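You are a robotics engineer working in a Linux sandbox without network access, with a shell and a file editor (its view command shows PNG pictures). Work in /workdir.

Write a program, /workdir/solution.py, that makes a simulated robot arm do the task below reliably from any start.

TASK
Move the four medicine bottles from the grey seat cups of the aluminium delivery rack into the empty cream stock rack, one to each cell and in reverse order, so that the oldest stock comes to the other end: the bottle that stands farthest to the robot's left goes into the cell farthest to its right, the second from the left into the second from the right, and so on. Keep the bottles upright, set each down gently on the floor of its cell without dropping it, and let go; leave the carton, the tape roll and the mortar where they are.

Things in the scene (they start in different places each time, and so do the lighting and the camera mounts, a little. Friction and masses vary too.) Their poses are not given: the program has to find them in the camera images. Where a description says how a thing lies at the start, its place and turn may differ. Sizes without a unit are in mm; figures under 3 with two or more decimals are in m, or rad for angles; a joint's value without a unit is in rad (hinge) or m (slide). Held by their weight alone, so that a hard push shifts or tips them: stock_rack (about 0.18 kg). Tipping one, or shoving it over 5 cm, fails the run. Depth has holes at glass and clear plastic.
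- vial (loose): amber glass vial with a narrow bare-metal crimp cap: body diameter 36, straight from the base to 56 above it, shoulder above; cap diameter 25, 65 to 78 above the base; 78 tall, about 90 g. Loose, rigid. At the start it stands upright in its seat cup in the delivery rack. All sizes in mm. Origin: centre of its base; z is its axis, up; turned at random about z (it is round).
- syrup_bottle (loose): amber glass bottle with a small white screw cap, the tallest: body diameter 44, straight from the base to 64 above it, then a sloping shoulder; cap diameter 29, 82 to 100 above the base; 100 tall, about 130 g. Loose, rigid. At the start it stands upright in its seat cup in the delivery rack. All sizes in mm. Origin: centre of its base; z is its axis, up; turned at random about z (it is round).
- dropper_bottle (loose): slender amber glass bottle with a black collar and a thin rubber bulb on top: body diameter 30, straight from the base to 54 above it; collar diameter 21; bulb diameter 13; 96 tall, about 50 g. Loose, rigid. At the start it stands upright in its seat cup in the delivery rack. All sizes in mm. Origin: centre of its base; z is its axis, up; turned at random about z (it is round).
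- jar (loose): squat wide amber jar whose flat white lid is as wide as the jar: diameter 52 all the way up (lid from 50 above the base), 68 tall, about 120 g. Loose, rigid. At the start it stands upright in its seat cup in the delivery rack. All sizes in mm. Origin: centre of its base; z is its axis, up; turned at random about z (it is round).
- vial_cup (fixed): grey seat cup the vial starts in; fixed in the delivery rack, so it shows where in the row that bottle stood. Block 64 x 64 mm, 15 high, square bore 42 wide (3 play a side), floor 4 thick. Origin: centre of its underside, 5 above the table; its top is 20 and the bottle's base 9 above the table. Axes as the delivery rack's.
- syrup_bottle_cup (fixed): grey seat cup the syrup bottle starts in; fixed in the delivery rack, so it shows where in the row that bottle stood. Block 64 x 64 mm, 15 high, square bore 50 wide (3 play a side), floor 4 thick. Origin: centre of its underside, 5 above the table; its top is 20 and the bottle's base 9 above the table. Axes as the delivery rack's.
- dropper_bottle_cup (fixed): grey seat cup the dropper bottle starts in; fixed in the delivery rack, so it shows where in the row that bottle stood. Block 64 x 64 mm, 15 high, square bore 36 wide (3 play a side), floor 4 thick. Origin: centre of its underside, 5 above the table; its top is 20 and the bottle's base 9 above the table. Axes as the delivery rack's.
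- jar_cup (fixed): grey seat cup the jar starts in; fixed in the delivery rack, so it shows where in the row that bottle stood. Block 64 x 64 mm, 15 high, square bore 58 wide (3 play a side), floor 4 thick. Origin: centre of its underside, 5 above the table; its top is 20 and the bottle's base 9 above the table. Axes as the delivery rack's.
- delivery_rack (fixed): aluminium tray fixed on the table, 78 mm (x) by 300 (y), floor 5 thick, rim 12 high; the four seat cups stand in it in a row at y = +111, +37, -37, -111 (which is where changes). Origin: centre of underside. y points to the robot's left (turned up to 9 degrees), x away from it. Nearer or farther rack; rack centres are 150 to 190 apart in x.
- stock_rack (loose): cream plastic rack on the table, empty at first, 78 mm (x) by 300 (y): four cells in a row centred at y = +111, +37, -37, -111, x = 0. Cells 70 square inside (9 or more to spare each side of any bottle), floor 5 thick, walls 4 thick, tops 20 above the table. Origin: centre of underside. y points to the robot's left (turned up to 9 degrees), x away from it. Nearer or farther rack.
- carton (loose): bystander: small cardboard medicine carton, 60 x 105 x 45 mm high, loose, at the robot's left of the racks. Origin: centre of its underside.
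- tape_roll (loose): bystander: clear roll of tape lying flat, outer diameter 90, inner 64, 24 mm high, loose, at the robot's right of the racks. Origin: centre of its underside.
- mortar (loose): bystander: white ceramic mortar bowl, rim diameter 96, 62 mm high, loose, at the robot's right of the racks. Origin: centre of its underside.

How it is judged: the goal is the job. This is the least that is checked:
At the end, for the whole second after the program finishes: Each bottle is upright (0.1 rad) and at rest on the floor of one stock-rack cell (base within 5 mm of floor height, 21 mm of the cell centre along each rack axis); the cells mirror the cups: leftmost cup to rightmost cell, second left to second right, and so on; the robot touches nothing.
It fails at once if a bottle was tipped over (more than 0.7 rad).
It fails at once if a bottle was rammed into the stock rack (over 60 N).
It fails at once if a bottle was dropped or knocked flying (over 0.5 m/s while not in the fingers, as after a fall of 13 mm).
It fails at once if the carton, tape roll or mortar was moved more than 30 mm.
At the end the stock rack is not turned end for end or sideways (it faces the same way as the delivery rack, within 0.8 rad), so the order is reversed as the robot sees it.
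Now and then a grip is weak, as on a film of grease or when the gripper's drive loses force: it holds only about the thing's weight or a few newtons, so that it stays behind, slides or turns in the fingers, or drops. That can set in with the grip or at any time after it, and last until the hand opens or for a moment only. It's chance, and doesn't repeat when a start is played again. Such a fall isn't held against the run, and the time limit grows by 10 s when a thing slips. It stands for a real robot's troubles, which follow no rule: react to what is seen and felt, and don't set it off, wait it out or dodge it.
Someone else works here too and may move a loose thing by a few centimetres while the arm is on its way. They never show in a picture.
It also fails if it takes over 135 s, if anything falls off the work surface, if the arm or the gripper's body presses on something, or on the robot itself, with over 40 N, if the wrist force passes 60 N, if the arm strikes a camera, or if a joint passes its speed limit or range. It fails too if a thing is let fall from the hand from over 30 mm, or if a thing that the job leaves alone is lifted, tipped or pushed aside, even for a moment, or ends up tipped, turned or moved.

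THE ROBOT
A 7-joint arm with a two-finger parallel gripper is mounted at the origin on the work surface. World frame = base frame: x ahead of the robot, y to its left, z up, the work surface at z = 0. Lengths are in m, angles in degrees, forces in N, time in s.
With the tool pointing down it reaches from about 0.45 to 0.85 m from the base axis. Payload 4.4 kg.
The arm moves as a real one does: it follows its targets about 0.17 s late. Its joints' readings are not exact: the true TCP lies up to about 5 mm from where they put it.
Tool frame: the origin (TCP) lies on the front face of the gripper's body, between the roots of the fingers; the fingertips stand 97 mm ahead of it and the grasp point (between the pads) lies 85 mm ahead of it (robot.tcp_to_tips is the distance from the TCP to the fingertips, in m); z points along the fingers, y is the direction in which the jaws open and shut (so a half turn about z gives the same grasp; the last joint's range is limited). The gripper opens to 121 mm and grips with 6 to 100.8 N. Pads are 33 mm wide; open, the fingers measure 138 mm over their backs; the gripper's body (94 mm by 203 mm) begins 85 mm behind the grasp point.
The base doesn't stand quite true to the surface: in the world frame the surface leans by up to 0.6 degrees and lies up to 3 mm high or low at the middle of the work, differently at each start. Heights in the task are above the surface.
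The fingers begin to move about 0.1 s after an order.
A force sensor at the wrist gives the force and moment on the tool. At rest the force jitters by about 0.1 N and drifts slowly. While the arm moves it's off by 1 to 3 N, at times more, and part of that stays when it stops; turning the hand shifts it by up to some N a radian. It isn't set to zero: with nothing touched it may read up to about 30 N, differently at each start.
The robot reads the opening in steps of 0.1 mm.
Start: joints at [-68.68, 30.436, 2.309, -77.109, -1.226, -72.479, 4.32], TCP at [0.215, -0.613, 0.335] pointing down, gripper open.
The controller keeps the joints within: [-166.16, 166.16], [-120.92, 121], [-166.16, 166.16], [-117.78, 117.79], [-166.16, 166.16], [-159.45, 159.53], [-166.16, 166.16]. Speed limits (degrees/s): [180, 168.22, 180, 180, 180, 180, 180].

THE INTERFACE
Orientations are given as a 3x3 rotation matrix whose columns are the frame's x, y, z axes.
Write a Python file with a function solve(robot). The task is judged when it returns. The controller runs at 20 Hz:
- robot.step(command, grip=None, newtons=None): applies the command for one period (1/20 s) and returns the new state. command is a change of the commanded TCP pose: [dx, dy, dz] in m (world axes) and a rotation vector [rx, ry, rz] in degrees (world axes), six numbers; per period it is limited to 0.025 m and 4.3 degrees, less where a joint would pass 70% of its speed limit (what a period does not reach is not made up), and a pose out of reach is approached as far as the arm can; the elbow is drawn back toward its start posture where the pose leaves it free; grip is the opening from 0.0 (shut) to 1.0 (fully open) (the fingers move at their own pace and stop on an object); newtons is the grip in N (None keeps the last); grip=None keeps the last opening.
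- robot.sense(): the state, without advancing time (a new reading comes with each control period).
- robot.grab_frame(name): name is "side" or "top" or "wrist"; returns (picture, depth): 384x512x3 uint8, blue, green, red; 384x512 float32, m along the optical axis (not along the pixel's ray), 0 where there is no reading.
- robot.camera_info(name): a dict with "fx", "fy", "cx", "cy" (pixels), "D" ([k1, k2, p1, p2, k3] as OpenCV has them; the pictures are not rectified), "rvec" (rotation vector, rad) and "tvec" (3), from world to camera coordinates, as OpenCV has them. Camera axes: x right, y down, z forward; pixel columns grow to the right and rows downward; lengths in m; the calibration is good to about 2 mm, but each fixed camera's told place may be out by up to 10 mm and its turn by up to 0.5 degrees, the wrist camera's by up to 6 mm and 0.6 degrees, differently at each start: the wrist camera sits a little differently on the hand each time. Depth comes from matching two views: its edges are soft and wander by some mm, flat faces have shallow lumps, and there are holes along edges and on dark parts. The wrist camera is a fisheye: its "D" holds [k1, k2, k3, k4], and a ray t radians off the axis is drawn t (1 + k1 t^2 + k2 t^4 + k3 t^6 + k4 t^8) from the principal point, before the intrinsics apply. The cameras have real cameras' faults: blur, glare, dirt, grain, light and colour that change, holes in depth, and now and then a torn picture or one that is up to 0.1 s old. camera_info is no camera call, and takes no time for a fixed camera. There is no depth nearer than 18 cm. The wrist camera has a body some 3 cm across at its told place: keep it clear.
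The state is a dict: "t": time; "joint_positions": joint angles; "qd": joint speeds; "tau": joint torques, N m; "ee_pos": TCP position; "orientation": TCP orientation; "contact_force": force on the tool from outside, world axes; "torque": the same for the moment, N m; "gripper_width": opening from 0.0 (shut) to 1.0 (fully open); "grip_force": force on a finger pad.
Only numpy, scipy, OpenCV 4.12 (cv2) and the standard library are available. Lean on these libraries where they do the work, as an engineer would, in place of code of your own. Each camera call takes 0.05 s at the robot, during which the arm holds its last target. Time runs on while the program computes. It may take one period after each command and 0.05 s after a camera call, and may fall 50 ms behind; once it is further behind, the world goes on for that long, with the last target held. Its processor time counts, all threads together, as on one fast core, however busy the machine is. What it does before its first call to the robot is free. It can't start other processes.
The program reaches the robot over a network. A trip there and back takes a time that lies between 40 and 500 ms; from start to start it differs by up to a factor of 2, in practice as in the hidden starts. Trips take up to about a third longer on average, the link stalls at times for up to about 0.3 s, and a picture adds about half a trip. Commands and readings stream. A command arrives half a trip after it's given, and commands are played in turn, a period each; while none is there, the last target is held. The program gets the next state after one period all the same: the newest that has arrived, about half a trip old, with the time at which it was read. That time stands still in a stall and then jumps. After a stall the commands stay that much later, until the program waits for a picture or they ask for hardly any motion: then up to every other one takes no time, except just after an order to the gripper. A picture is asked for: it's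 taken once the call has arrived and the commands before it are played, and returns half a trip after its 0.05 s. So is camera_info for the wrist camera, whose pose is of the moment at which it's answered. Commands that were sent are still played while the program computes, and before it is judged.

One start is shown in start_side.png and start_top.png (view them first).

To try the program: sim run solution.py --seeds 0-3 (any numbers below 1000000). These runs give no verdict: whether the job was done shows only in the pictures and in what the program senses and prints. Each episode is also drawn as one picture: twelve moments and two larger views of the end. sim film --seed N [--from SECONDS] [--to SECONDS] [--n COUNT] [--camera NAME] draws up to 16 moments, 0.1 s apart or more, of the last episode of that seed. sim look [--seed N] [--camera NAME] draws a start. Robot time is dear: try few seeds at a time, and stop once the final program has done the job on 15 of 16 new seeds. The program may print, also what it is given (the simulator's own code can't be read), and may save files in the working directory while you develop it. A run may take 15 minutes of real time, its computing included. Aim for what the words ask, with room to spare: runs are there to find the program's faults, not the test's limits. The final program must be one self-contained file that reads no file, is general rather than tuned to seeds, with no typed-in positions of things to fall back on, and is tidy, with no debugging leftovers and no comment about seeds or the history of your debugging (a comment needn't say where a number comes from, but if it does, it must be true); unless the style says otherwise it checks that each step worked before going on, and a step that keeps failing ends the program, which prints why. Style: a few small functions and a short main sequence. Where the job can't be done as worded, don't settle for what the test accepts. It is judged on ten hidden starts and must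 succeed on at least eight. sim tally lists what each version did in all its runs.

View /workdir/start_side.png

View /workdir/start_top.png

```bash
cd /workdir; ls -la; sim --help; sim run --help; sim look --help; sim film --help; nproc; python3 -c "import cv2,scipy,matplotlib"
```

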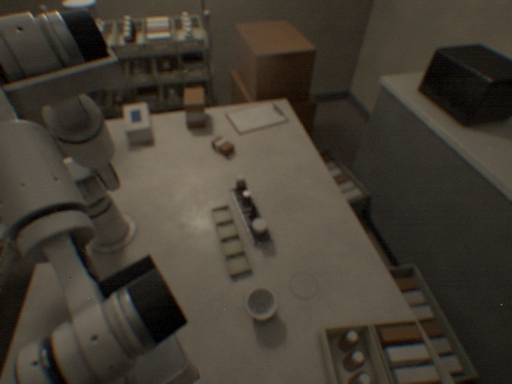

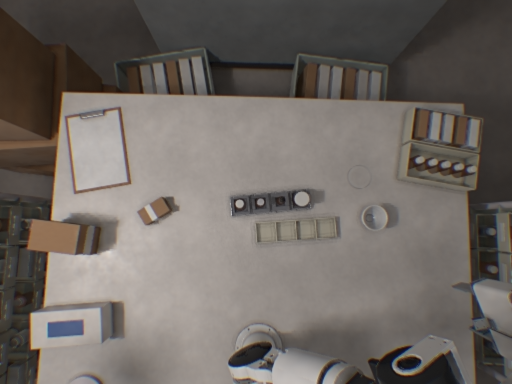

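```text
total 444
drwxr-xr-x  3 agent agent   4096 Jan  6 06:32 .
drwxr-xr-x 23 root  root    4096 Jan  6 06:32 ..
drwxr-xr-x  2 agent agent   4096 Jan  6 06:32 pics
-rw-r--r--  1 agent agent 246659 Jan  1  1970 start_side.png
-rw-r--r--  1 agent agent 191295 Jan  1  1970 start_top.png
usage: sim [-h] {run,look,film,tally} ...

positional arguments:
  {run,look,film,tally}

options:
  -h, --help            show this help message and exit
usage: sim run [-h] [--seeds SEEDS] [--film] program

positional arguments:
  program

options:
  -h, --help     show this help message and exit
  --seeds SEEDS
  --film
usage: sim look [-h] [--seed SEED] [--camera CAMERA]

options:
  -h, --help       show this help message and exit
  --seed SEED
  --camera CAMERA
usage: sim film [-h] [--seed SEED] [--from START] [--to STOP] [--n N]
                [--camera CAMERA]

options:
  -h, --help       show this help message and exit
  --seed SEED
  --from START
  --to STOP
  --n N
  --camera CAMERA
4
Traceback (most recent call last):
  File "<string>", line 1, in <module>
    import cv2,scipy,matplotlib
ModuleNotFoundError: No module named 'matplotlib'
```

```bash
cd /workdir; mkdir -p dev data; cat > dev/probe.py <<'E'
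import numpy as np, cv2, pickle, time
from scipy.spatial.transform import Rotation as Rot
def solve(robot):
    s=robot.sense(); print(s, robot.tcp_to_tips)
    out={}
    for n in ('top','side','wrist'):
        ci=robot.camera_info(n); print(n,ci,robot.sense()['t'])
        out[n]=(ci,)+tuple(robot.grab_frame(n)); print(robot.sense()['t'])
    out['s0']=s
    P=np.array(s['ee_pos']); R=np.array(s['orientation'])
    def go(p,Rg,n):
        nonlocal P,R
        dp=np.array(p)-P; rv=Rot.from_matrix(Rg@R.T).as_rotvec(degrees=True)
        u=np.linspace(0,1,n+1); w=np.diff(u*u*(3-2*u))
        for k in w: st=robot.step(list(dp*k)+list(rv*k))
        P=np.array(p);R=Rg
        for k in range(15):
            st=robot.step([0]*6); print(round(st['t'],2),np.round(st['ee_pos']-P,4),end=';')
        print(np.round(st['joint_positions'],1),st['contact_force'])
        return st
    def Rd(a): return Rot.from_euler('z',a,degrees=True).as_matrix()@np.diag([1.,-1,-1])
    yaw=np.degrees(np.arctan2(R[1,0],R[0,0])); print('yaw',yaw)
    y0=90*np.round((yaw+70)/90)
    i=0
    for p,a,n in [([.5,-.35,.36],yaw+35,40),([.58,0,.36],y0,40),([.58,0,.28],y0+90,50),([.58,0,.28],y0-90,80)]:
        st=go(p,Rd(a),n)
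        f=robot.grab_frame('wrist'); ci=robot.camera_info('wrist')
        out['w%d'%i]=(ci,)+tuple(f)+(robot.sense(),); i+=1
    pickle.dump(out,open('/workdir/data/probe.pkl','wb'))
E
sim run dev/probe.py --seeds 0; ls pics data
```

```text
seed 0: ran (16.93 s)
  peaks (forces smoothed over 0.04 s; joint_speed as a share of its limit): {'wrist_N': 0.97, 'joint_speed': 0.34}
  printed:
    {'t': 0.0, 'joint_positions': array([-68.68044782,  30.4745228 ,   2.31322531, -77.14780456,
            -1.21862707, -72.48001687,   4.32045268]), 'qd': array([-0.20617728, -0.07198194, -0.15036723, -0.01338903,  0.09239328,
            0.33080719,  0.04355767]), 'tau': array([-1.29722721e-01, -4.62886764e+01, -2.16497260e+00,  1.67315613e+01,
           -1.05397436e+00, -1.99492593e-02,  9.23014088e-03]), 'ee_pos': array([ 0.21541941, -0.61301781,  0.33467176]), 'orientation': array([[ 3.31527660e-01, -9.43445428e-01, -3.66423064e-04],
           [-9.43444498e-01, -3.31527849e-01,  1.32818473e-03],
           [-1.37454926e-03, -9.46301517e-05, -9.99999051e-01]]), 'contact_force': array([ 2.75630127,  5.16970041, -8.65108838]), 'torque': array([ 0.16497697, -0.01452139,  0.04111696]), 'grip_force': 0.0, 'gripper_width': 1.0002311756935272} 0.0969
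    top {'fx': 314.064, 'fy': 313.624, 'cx': 254.132, 'cy': 191.652, 'D': array([-0.05533,  0.06123, -0.00026,  0.00124, -0.02078]), 'rvec': array([ 2.14739806, -2.16987071,  0.12469808]), 'tvec': array([0.02377639, 0.58500212, 1.11581834])} 0.0
    0.1667
    side {'fx': 277.584, 'fy': 277.584, 'cx': 257.54266666666666, 'cy': 188.236, 'D': array([0., 0., 0., 0., 0.]), 'rvec': array([ 2.39610507, -0.26361293,  0.10168381]), 'tvec': array([-0.5627564 ,  0.13510406,  1.06917733])} 0.1667
    0.375
    wrist {'fx': 170.4, 'fy': 170.48000000000002, 'cx': 255.5, 'cy': 191.5, 'D': array([-0.0129, -0.0052,  0.    ,  0.    ]), 'rvec': array([-0.51823385,  3.04290859,  0.33536638]), 'tvec': array([-0.02411231,  0.60632826,  0.59447161])} 0.4833
    0.7167
    yaw -70.63845649191164
    2.76 [-0.0122 -0.0113 -0.0002];2.81 [-0.0083 -0.0078 -0.0001];2.87 [-0.0048 -0.0046  0.0001];2.92 [-0.0025 -0.0025  0.0003];2.97 [-0.0012 -0.0014  0.0004];3.02 [-0.0006 -0.0009  0.0005];3.07 [-0.0005 -0.0009  0.0006];3.11 [-0.0005 -0.0009  0.0006];3.17 [-0.0005 -0.0009  0.0007];3.21 [-0.0005 -0.0009  0.0007];3.27 [-0.0005 -0.0009  0.0007];3.32 [-0.0004 -0.0008  0.0007];3.36 [-0.0003 -0.0007  0.0007];3.41 [-0.0003 -0.0006  0.0007];3.47 [-0.0002 -0.0005  0.0007];[-37.2  24.3   8.7 -83.1  -3.8 -72.8   7.5] [-1.28543441  4.92043878 -8.88499761]
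    5.85 [-0.0035 -0.0151  0.0008];5.91 [-0.0022 -0.0093  0.0007];5.96 [-0.0013 -0.0054  0.0006];6.01 [-0.0006 -0.003   0.0006];6.06 [-0.0003 -0.0019  0.0006];6.11 [-0.0002 -0.0014  0.0006];6.15 [-0.0001 -0.0012  0.0007];6.21 [-0.0001 -0.0012  0.0007];6.26 [-0.0001 -0.0011  0.0008];6.3 [-0.     -0.0011  0.0008];6.36 [-0.     -0.001   0.0008];6.4 [-0.     -0.0009  0.0008];6.45 [-0.     -0.0008  0.0008];6.5 [-0.     -0.0007  0.0007];6.56 [ 0.     -0.0006  0.0007];[ -4.   20.8  11.  -88.5  -4.1 -71.    7.6] [-4.21863159  1.9915777  -8.93527489]
    9.44 [0.0003 0.0002 0.0032];9.45 [0.0003 0.0002 0.0031];9.53 [ 0.0004 -0.0002  0.0021];9.59 [ 0.0003 -0.0003  0.0015];9.63 [ 0.0001 -0.0004  0.0012];9.68 [-0.0002 -0.0004  0.0008];9.73 [-0.0005 -0.0004  0.0005];9.79 [-0.0006 -0.0003  0.0004];9.83 [-0.0005 -0.0003  0.0005];9.89 [-0.0003 -0.0003  0.0005];9.94 [-0.0002 -0.0003  0.0006];9.99 [-0.0002 -0.0002  0.0006];10.04 [-0.0001 -0.0002  0.0006];10.09 [-0.0001 -0.0002  0.0007];10.13 [-0.0001 -0.0002  0.0007];[ -4.9  24.2  12.1 -95.7  -5.6 -60.6 -81. ] [-1.61393711 -6.94502492 -8.55304108]
    14.55 [0.0009 0.0003 0.0006];14.6 [0.0008 0.0004 0.0006];14.65 [0.0006 0.0004 0.0006];14.7 [0.0004 0.0004 0.0006];14.74 [0.0003 0.0003 0.0006];14.8 [0.0002 0.0002 0.0007];14.85 [0.0002 0.0001 0.0007];14.9 [ 0.0001 -0.      0.0008];14.94 [ 0.0001 -0.0001  0.0008];15.0 [ 0.0001 -0.0002  0.0008];15.05 [ 0.0001 -0.0003  0.0008];15.09 [ 0.0001 -0.0003  0.0008];15.15 [ 0.     -0.0003  0.0007];15.19 [ 0.     -0.0003  0.0007];15.24 [ 0.     -0.0003  0.0007];[ 15.4  30.4 -17.8 -89.1  10.  -62.   85.2] [ 4.84762562  4.55943866 -8.7880672 ]
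seed 0 drawn, picture: /workdir/pics/film_1_0.png
1 run
data:
probe.pkl

pics:
film_1_0.png
```

```bash
cd /workdir; cat > dev/v.py <<'E'
import pickle,numpy as np,cv2
np.set_printoptions(precision=4,suppress=True)
d=pickle.load(open('data/probe.pkl','rb'))
ims=[]
for k in ['w1','w2','w3','top']:
    ci,im,dp=d[k][:3]
    R=cv2.Rodrigues(ci['rvec'])[0]; C=-R.T@ci['tvec']
    print(k,C)
    if k!='top':
        s=d[k][3]; print(s['orientation'].T@(C-s['ee_pos'])); print(s['orientation'].T@R.T)
    lo,hi=(0.1,.7) if k!='top' else (.9,1.3)
    c=cv2.applyColorMap(np.uint8(np.clip((dp-lo)/(hi-lo),0,1)*255),cv2.COLORMAP_TURBO); c[dp==0]=0
    ims.append(np.hstack([im,c]))
cv2.imwrite('pics/a.png',np.vstack(ims))
E
python3 dev/v.py
```

View /workdir/pics/a.png

View /workdir/pics/film_1_0.png

```text
w1 [ 0.6512 -0.0248  0.4744]
[ 0.0713  0.0245 -0.1136]
[[-0.0005 -0.9763 -0.2164]
 [ 1.     -0.0005 -0.0001]
 [-0.     -0.2164  0.9763]]
w2 [0.6045 0.0709 0.3944]
[ 0.0713  0.0245 -0.1136]
[[-0.0006 -0.9763 -0.2164]
 [ 1.     -0.0005 -0.0001]
 [-0.     -0.2164  0.9763]]
w3 [ 0.5555 -0.0714  0.3945]
[ 0.0713  0.0245 -0.1136]
[[-0.0006 -0.9763 -0.2164]
 [ 1.     -0.0005 -0.0001]
 [-0.     -0.2164  0.9763]]
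top [0.449  0.0146 1.1773]
```

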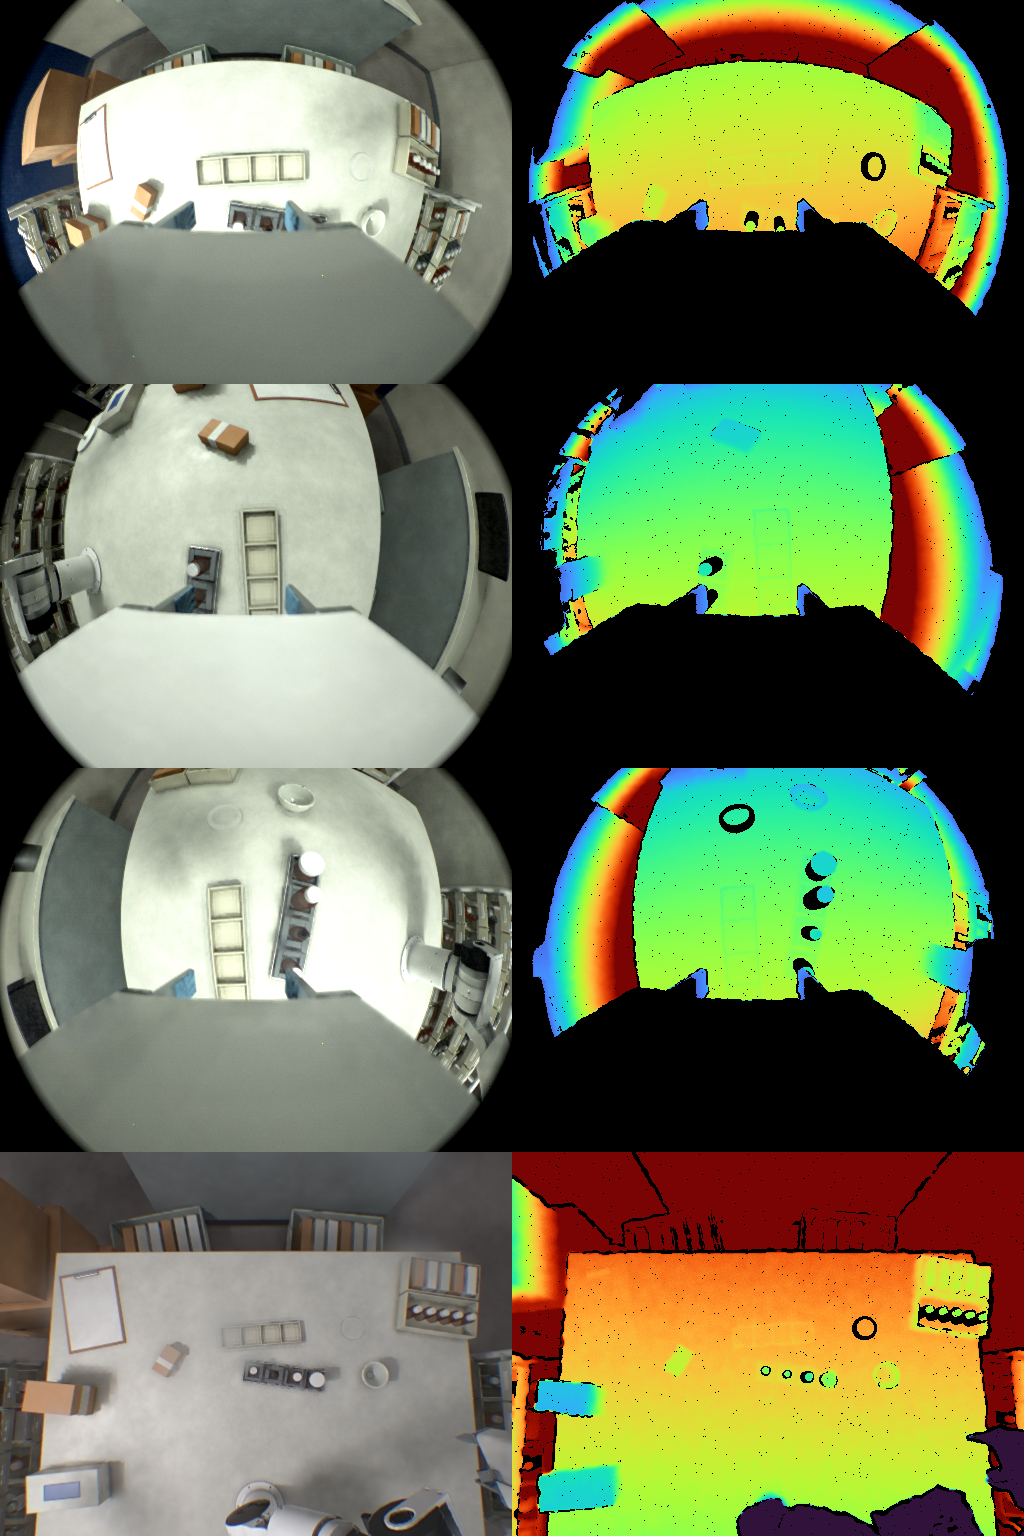

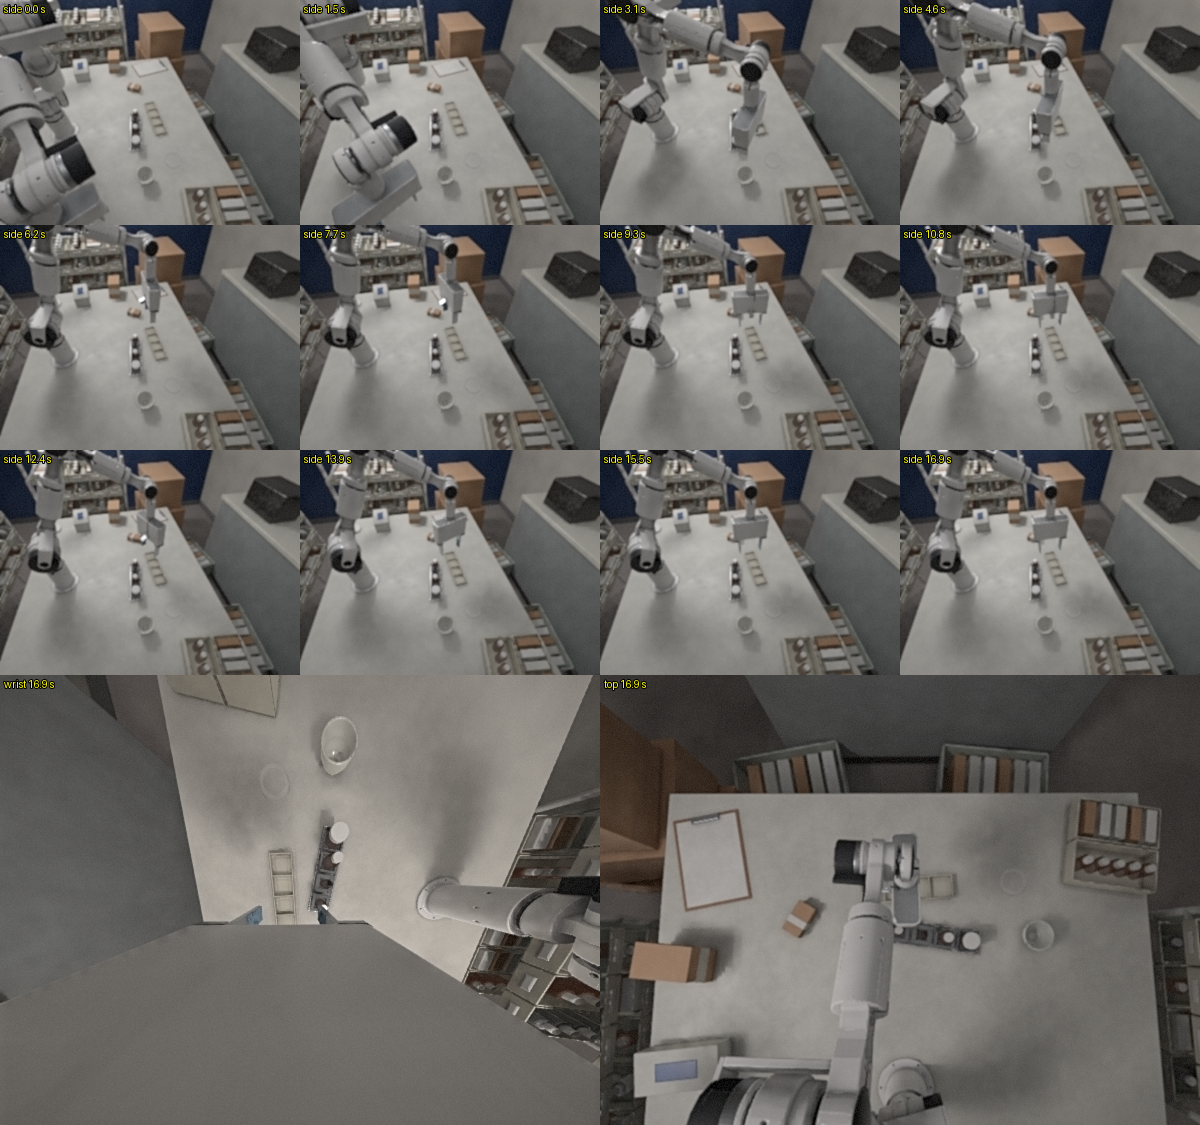

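```bash
cd /workdir; cat > dev/v2.py <<'E'
import pickle,numpy as np,cv2
np.set_printoptions(precision=4,suppress=True)
d=pickle.load(open('data/probe.pkl','rb'))
ims=[]
for k in ['w1','w2','w3','top']:
    ci,im,dp=d[k][:3]
    R=cv2.Rodrigues(ci['rvec'])[0]; C=-R.T@ci['tvec']
    K=np.array([[ci['fx'],0,ci['cx']],[0,ci['fy'],ci['cy']],[0,0,1]])
    uv=np.mgrid[:384,:512][::-1].reshape(2,-1).T.astype(np.float64)[:,None]
    n=(cv2.undistortPoints(uv,K,ci['D']) if k=='top' else cv2.fisheye.undistortPoints(uv,K,ci['D'])).reshape(384,512,2)
    P=(np.dstack([n,np.ones((384,512))])*dp[...,None])@R+C
    m=(dp>0)&(abs(P[...,2])<.015)&(abs(P[...,0]-.58)<.25)&(abs(P[...,1])<.35)
    for i in range(4):
        A=np.c_[P[m][:,:2]-[.58,0],np.ones(m.sum())]; c=np.linalg.lstsq(A,P[m][:,2],rcond=None)[0]
        h=P[...,2]-(P[...,:2]-[.58,0])@c[:2]-c[2]; s=h[m].std(); m&=abs(h)<2.5*s
    print(k,c,s)
    col=cv2.applyColorMap(np.uint8(np.clip((h+.01)/.04,0,1)*255),cv2.COLORMAP_TURBO); col[dp==0]=0
    col2=cv2.applyColorMap(np.uint8(np.clip((h-.05)/.07,0,1)*255),cv2.COLORMAP_TURBO); col2[dp==0]=0
    x0,y0={'w1':(170,110),'w2':(150,110),'w3':(180,70),'top':(200,130)}[k]
    ims.append(np.hstack([cv2.resize(a[y0:y0+140,x0:x0+170],None,fx=3,fy=3,interpolation=cv2.INTER_NEAREST) for a in (im,col,col2)]))
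cv2.imwrite('pics/a.png',np.vstack(ims))
E
python3 dev/v2.py; for s in 1 2 3 4 5 6; do sim look --seed $s --camera top; done
```

View /workdir/pics/a.png

```text
w1 [0.0011 0.0164 0.0066] 0.0009876445036415772
w2 [-0.0039  0.0044  0.0065] 0.0008798734789288721
w3 [0.0136 0.0131 0.0069] 0.0012092388044070907
top [-0.0022  0.006   0.0109] 0.0022674895645761603
picture: /workdir/pics/look_1.png
picture: /workdir/pics/look_2.png
picture: /workdir/pics/look_3.png
picture: /workdir/pics/look_4.png
picture: /workdir/pics/look_5.png
picture: /workdir/pics/look_6.png
```

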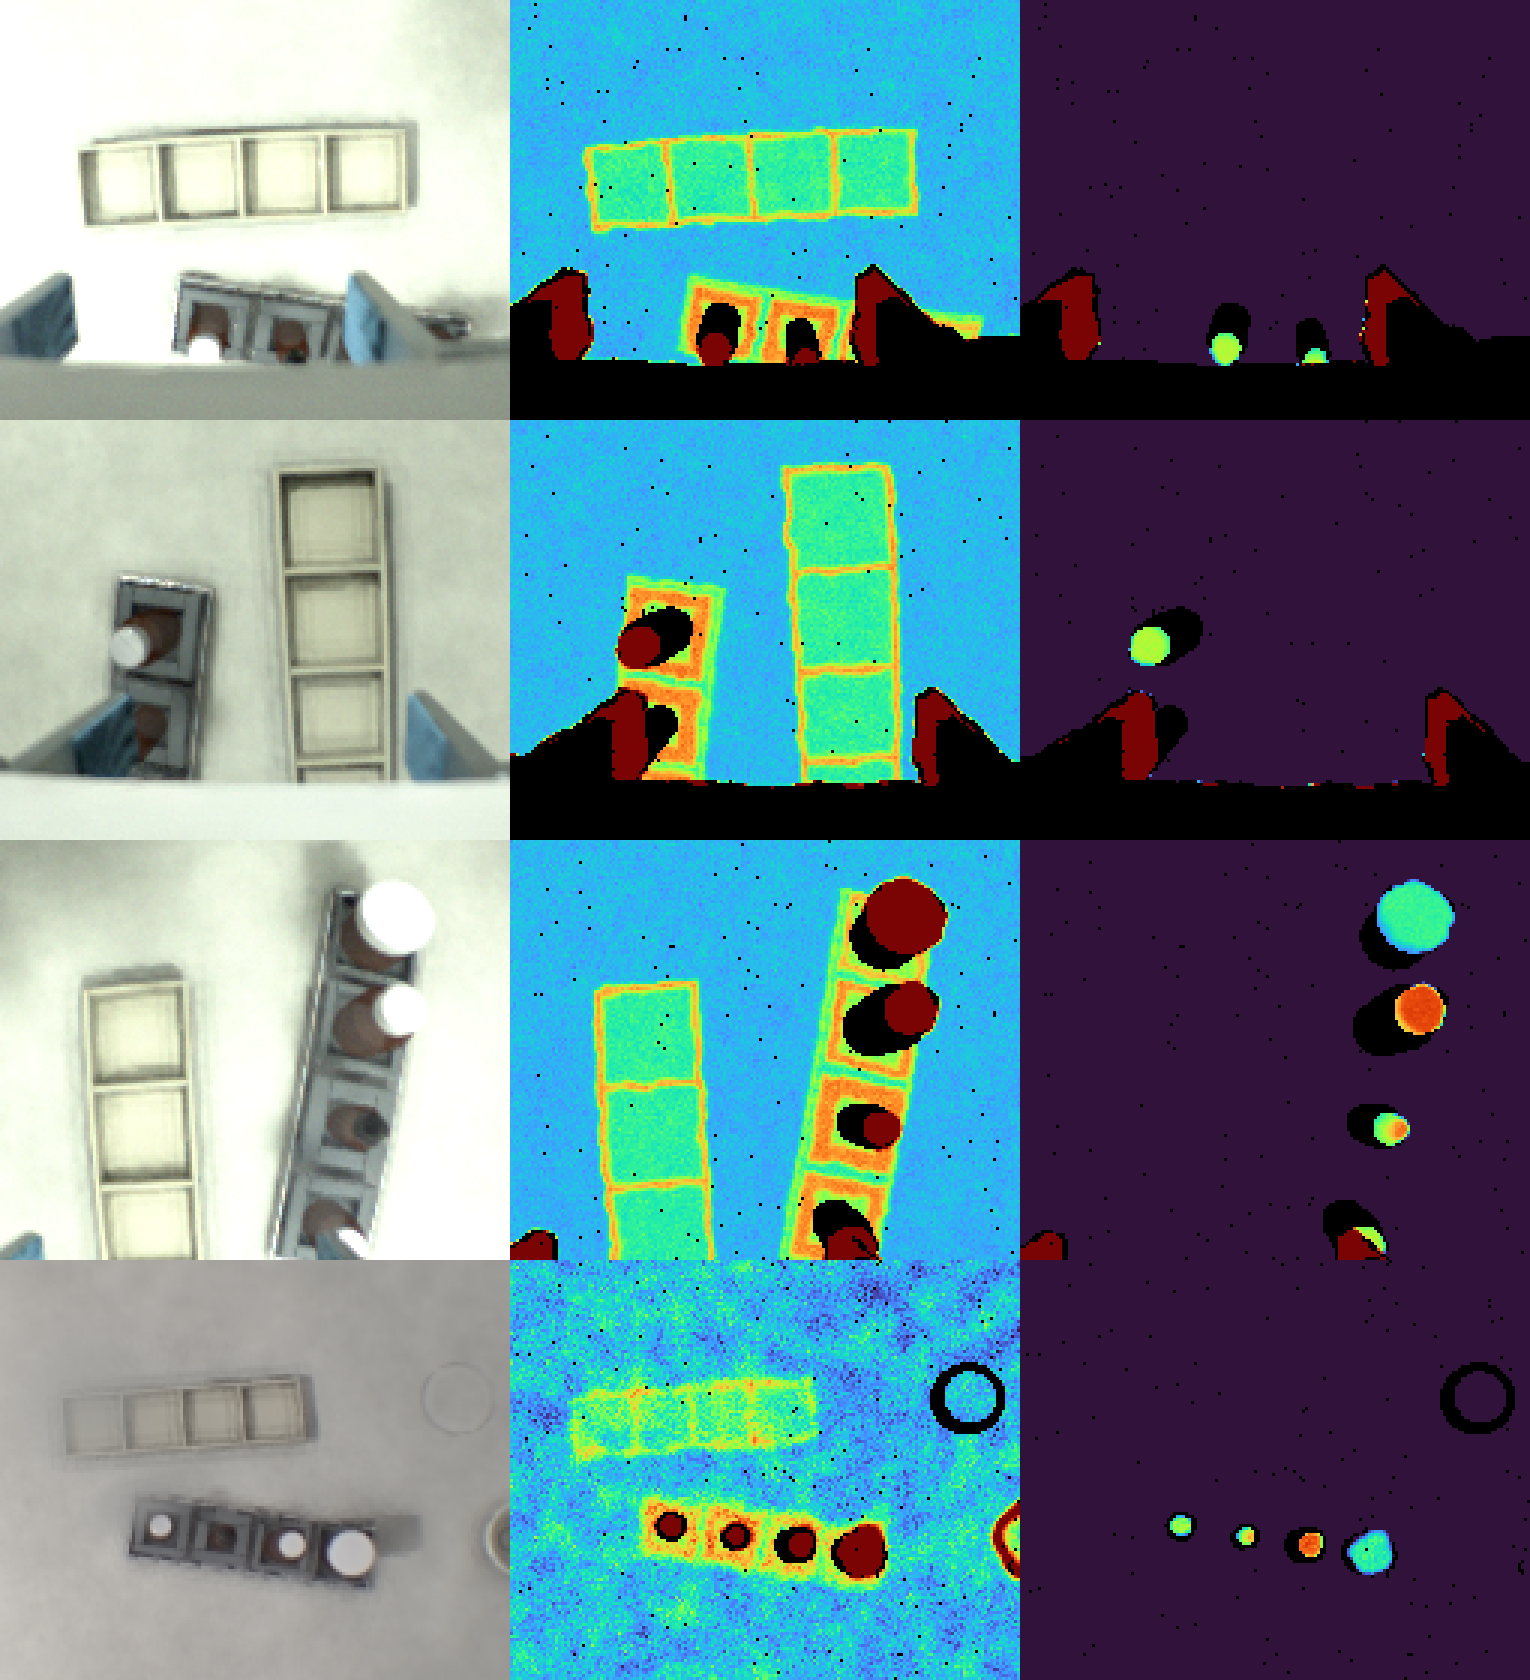

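```bash
cd /workdir; cat > solution.py <<'E'
"""Move four bottles from the delivery rack to the stock rack, in reverse order.

The top camera finds the racks roughly; the wrist camera's depth locates each bottle and
cell just before it is used. Bottles are carried low and slowly, and set down by feel.
Lengths are in m and angles in degrees. A rack pose is (x, y, yaw).
"""
from collections import namedtuple
from itertools import product

import cv2
import numpy as np
from scipy import ndimage
from scipy.spatial.transform import Rotation

Kind = namedtuple("Kind", "name width height cap")
Sighting = namedtuple("Sighting", "kind xy base")  # base: its height above the table
View = namedtuple("View", "xy height plane")       # per pixel, and the table's plane

KINDS = (Kind("vial", 0.036, 0.078, 0.025), Kind("syrup bottle", 0.044, 0.100, 0.029),
         Kind("dropper bottle", 0.030, 0.096, 0.013), Kind("jar", 0.052, 0.068, 0.052))
SLOTS = (0.111, 0.037, -0.037, -0.111)  # along a rack, from the robot's left to its right
RACK_HALF = np.array([0.039, 0.150])
RACK_TOP, CELL_FLOOR, CUP_FLOOR = 0.020, 0.005, 0.009
WORK_CENTRE, WORK_HALF = np.array([0.62, 0.0]), 0.25  # the arm's reach, as a search area
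GRID = 0.002

PERIOD, STROKE, TCP_TO_PADS = 0.05, 0.121, 0.085
HOVER = 0.29         # TCP height for looking and for travel with an empty hand
GRIP_HEIGHT = 0.040  # pads above a bottle's base
GRIP_FORCE = 15.0
CARRY_LOW, CARRY_HIGH = 0.045, 0.135  # base height: over the racks, over the bottles
FAST, CARRY_SPEED, TURN_SPEED = 0.30, 0.10, 80.0
TOUCH_FORCE = 4.0
TRIES = 4


class Failure(Exception):
    """A step that keeps failing."""


# ---------------------------------------------------------------- seeing

def turn(yaw):
    return Rotation.from_euler("z", yaw, degrees=True).as_matrix()[:2, :2]


def slot_xy(rack, slot, across=0.0):
    return rack[:2] + turn(rack[2]) @ (across, SLOTS[slot])


def in_rack_frame(rack, xy):
    return (xy - rack[:2]) @ turn(rack[2])


def pixel_rays(info, fisheye):
    """Each pixel's ray in the camera frame, scaled to unit depth."""
    matrix = np.array([[info["fx"], 0, info["cx"]], [0, info["fy"], info["cy"]], [0, 0, 1]])
    pixels = np.dstack(np.meshgrid(np.arange(512.0), np.arange(384.0))).reshape(-1, 1, 2)
    undistort = cv2.fisheye.undistortPoints if fisheye else cv2.undistortPoints
    flat = undistort(pixels, matrix, np.asarray(info["D"], float)).reshape(384, 512, 2)
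    flat[np.linalg.norm(flat, axis=2) > 2.0] = np.nan
    return np.dstack([flat, np.ones((384, 512))])


def camera_pose(info):
    rotation = cv2.Rodrigues(np.asarray(info["rvec"], float))[0].T
    return rotation, -rotation @ info["tvec"]


def make_view(depth, rays, rotation, position):
    """Turn a depth picture into positions and heights above the fitted table plane."""
    points = (rays * np.where(depth > 0, depth, np.nan)[..., None]) @ rotation.T + position
    near = (abs(points[..., :2] - WORK_CENTRE) < (WORK_HALF, 0.35)).all(axis=2)
    table = points[near & (abs(points[..., 2]) < 0.03)][::5]
    if len(table) < 500:
        return None
    design = np.c_[table[:, :2], np.ones(len(table))]
    error = table[:, 2] - np.median(table[:, 2])
    for _ in range(6):
        keep = abs(error) < 3 * np.median(abs(error))
        plane = np.linalg.lstsq(design[keep], table[keep, 2], rcond=None)[0]
        error = table[:, 2] - design @ plane
    return View(points[..., :2], points[..., 2] - points[..., :2] @ plane[:2] - plane[2], plane)


def rack_relief(with_cups):
    """Height map of a rack, blurred like the depth pictures."""
    x, y = abs(np.mgrid[-46:46, -156:156] + 0.5) / 1000
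    square = np.maximum(x, abs(y[..., None] - SLOTS[:2]).min(axis=2))
    walls = square < 0.032 if with_cups else square > 0.035
    floor = CUP_FLOOR if with_cups else CELL_FLOOR
    relief = np.where(walls, RACK_TOP, floor) * ((x < RACK_HALF[0]) & (y < RACK_HALF[1]))
    return np.float32(ndimage.gaussian_filter(relief, 2.0)[::2, ::2])


DELIVERY_RELIEF, STOCK_RELIEF = rack_relief(True), rack_relief(False)


def find_rack(view, relief, guess, reach, beside=None):
    """Pose within reach of the guess at which the relief explains most heights, or None."""
    usable = (view.height > -0.01) & ~ndimage.binary_dilation(view.height > 0.032, iterations=2)
    usable &= (abs(view.xy - guess[:2]) < reach + 0.2).all(axis=2)
    xy, height = view.xy[usable], np.minimum(view.height[usable], RACK_TOP)
    if beside is not None:
        clear = (abs(in_rack_frame(beside, xy)) > RACK_HALF + 0.008).any(axis=1)
        xy, height = xy[clear], height[clear]
    margin = round(reach / GRID)
    shape = np.array(relief.shape) + 2 * margin
    best = (0.0, 0.0, None)
    for yaw in guess[2] + np.arange(-12, 12.1, 1.0):
        cell = np.int32(np.floor((xy - guess[:2]) @ turn(yaw) / GRID + shape / 2))
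        inside = ((cell >= 0) & (cell < shape)).all(axis=1)
        index = np.ravel_multi_index(cell[inside].T, shape)
        count, total = (np.float32(np.bincount(index, weights, shape.prod()).reshape(shape))
                        for weights in (None, height[inside]))
        expected = cv2.matchTemplate(count, relief ** 2, cv2.TM_CCORR)
        gain = 2 * cv2.matchTemplate(total, relief, cv2.TM_CCORR) - expected
        peak = np.unravel_index(gain.argmax(), gain.shape)
        if gain[peak] > best[0]:
            centre = guess[:2] + turn(yaw) @ (np.array(peak) - margin) * GRID
            best = (gain[peak], gain[peak] / expected[peak], np.r_[centre, yaw])
    gain, agreement, pose = best
    print("   rack", np.round(best[:2], 3), pose)  #DBG
    return pose if gain > 0.02 and agreement > 0.4 else None


def find_bottles(view):
    """Upright bottles, told apart by the height and width of their tops (glass has no depth)."""
    labels, _ = ndimage.label((view.height > 0.055) & (view.height < 0.135))
    found = []
    for label, box in enumerate(ndimage.find_objects(labels), 1):
        blob = labels[box] == label
        if blob.sum() < 20:
            continue
        height = view.height[box][blob]
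        top = np.percentile(height, 90)
        face = view.xy[box][blob][height > top - 0.006]
        centre = face.mean(axis=0)
        cap = np.sqrt(8 * face.var(axis=0).sum())
        misfit = [np.hypot(top - k.height - CELL_FLOOR, cap - k.cap) for k in KINDS]
        if np.linalg.norm(centre - WORK_CENTRE) < 0.3: print("   blob", blob.sum(), len(face), np.round([*centre, top, cap, min(misfit)], 4), KINDS[np.argmin(misfit)].name)  #DBG
        if min(misfit) < 0.011 and len(face) >= 10:
            kind = KINDS[np.argmin(misfit)]
            found.append(Sighting(kind, centre, np.clip(top - kind.height, 0, CUP_FLOOR)))
    return found
E
cat > dev/t.py <<'E'
import sys,pickle,time; sys.path.insert(0,'/workdir')
from solution import *
np.set_printoptions(precision=4,suppress=True)
d=pickle.load(open('data/probe.pkl','rb'))
for k in ['top','w1','w2','w3']:
    ci,im,dp=d[k][:3]; t=time.process_time()
    r=pixel_rays(ci,k!='top'); t1=time.process_time()
    v=make_view(dp,r,*camera_pose(ci)); print(k,v.plane,t1-t,time.process_time()-t1); t=time.process_time()
    if k=='top':
        D=find_rack(v,DELIVERY_RELIEF,np.r_[WORK_CENTRE,0],.25); S=find_rack(v,STOCK_RELIEF,np.r_[D[:2],0],.25,D)
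    else:
        D2=find_rack(v,DELIVERY_RELIEF,D,.03); find_rack(v,STOCK_RELIEF,S,.06,D2)
    print(time.process_time()-t);t=time.process_time()
    find_bottles(v);print(time.process_time()-t)
E
python3 dev/t.py
```

```text
top [-0.0032  0.0082  0.0135] 0.041115719999999856 0.03314129099999996
   rack [0.152 0.525] [ 0.4682 -0.0893 -9.    ]
   rack [0.079 0.781] [ 0.6229 -0.0084  4.    ]
0.551258185
   blob 40 25 [0.4866 0.0215 0.0846 0.0196 0.0056] vial
   blob 28 10 [ 0.4737 -0.0558  0.0947  0.0123  0.0063] dropper bottle
   blob 163 112 [ 0.4527 -0.1981  0.077   0.0427  0.0101] jar
   blob 53 39 [ 0.4636 -0.1221  0.1075  0.0243  0.0054] syrup bottle
0.006824345000000065
w1 [0.0013 0.0164 0.0058] 0.026910079999999947 0.021210566000000153
   rack [0.21  0.784] [ 0.4577 -0.0917 -9.    ]
   rack [0.206 1.052] [ 0.613  -0.0109  3.    ]
0.2018879389999999
   blob 89 64 [0.481  0.0169 0.0873 0.0228 0.0048] vial
   blob 34 10 [ 0.4737 -0.0539  0.0891  0.0212  0.0072] vial
0.0041209989999999586
w2 [-0.004   0.0045  0.0088] 0.026003691000000106 0.022506570999999642
   rack [0.251 0.807] [ 0.4633 -0.0946 -9.    ]
   rack [0.257 1.136] [ 0.6192 -0.0146  3.    ]
0.24442013200000012
   blob 142 114 [0.4856 0.0174 0.0872 0.0241 0.0043] vial
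0.0038892809999997446
w3 [ 0.0134  0.0116 -0.0012] 0.038570477999999575 0.036284814000000054
   rack [0.424 0.692] [ 0.4603 -0.0881 -9.    ]
   rack [0.276 1.168] [ 0.6168 -0.0067  3.    ]
0.30852760299999993
   blob 481 394 [ 0.4455 -0.1956  0.0776  0.0491  0.0055] jar
   blob 227 168 [ 0.4564 -0.1242  0.1094  0.0269  0.0049] syrup bottle
   blob 105 25 [ 0.4678 -0.0526  0.102   0.0095  0.0036] dropper bottle
   blob 43 5 [0.4877 0.009  0.1035 0.0279 0.0019] syrup bottle
0.007350493999999763
```

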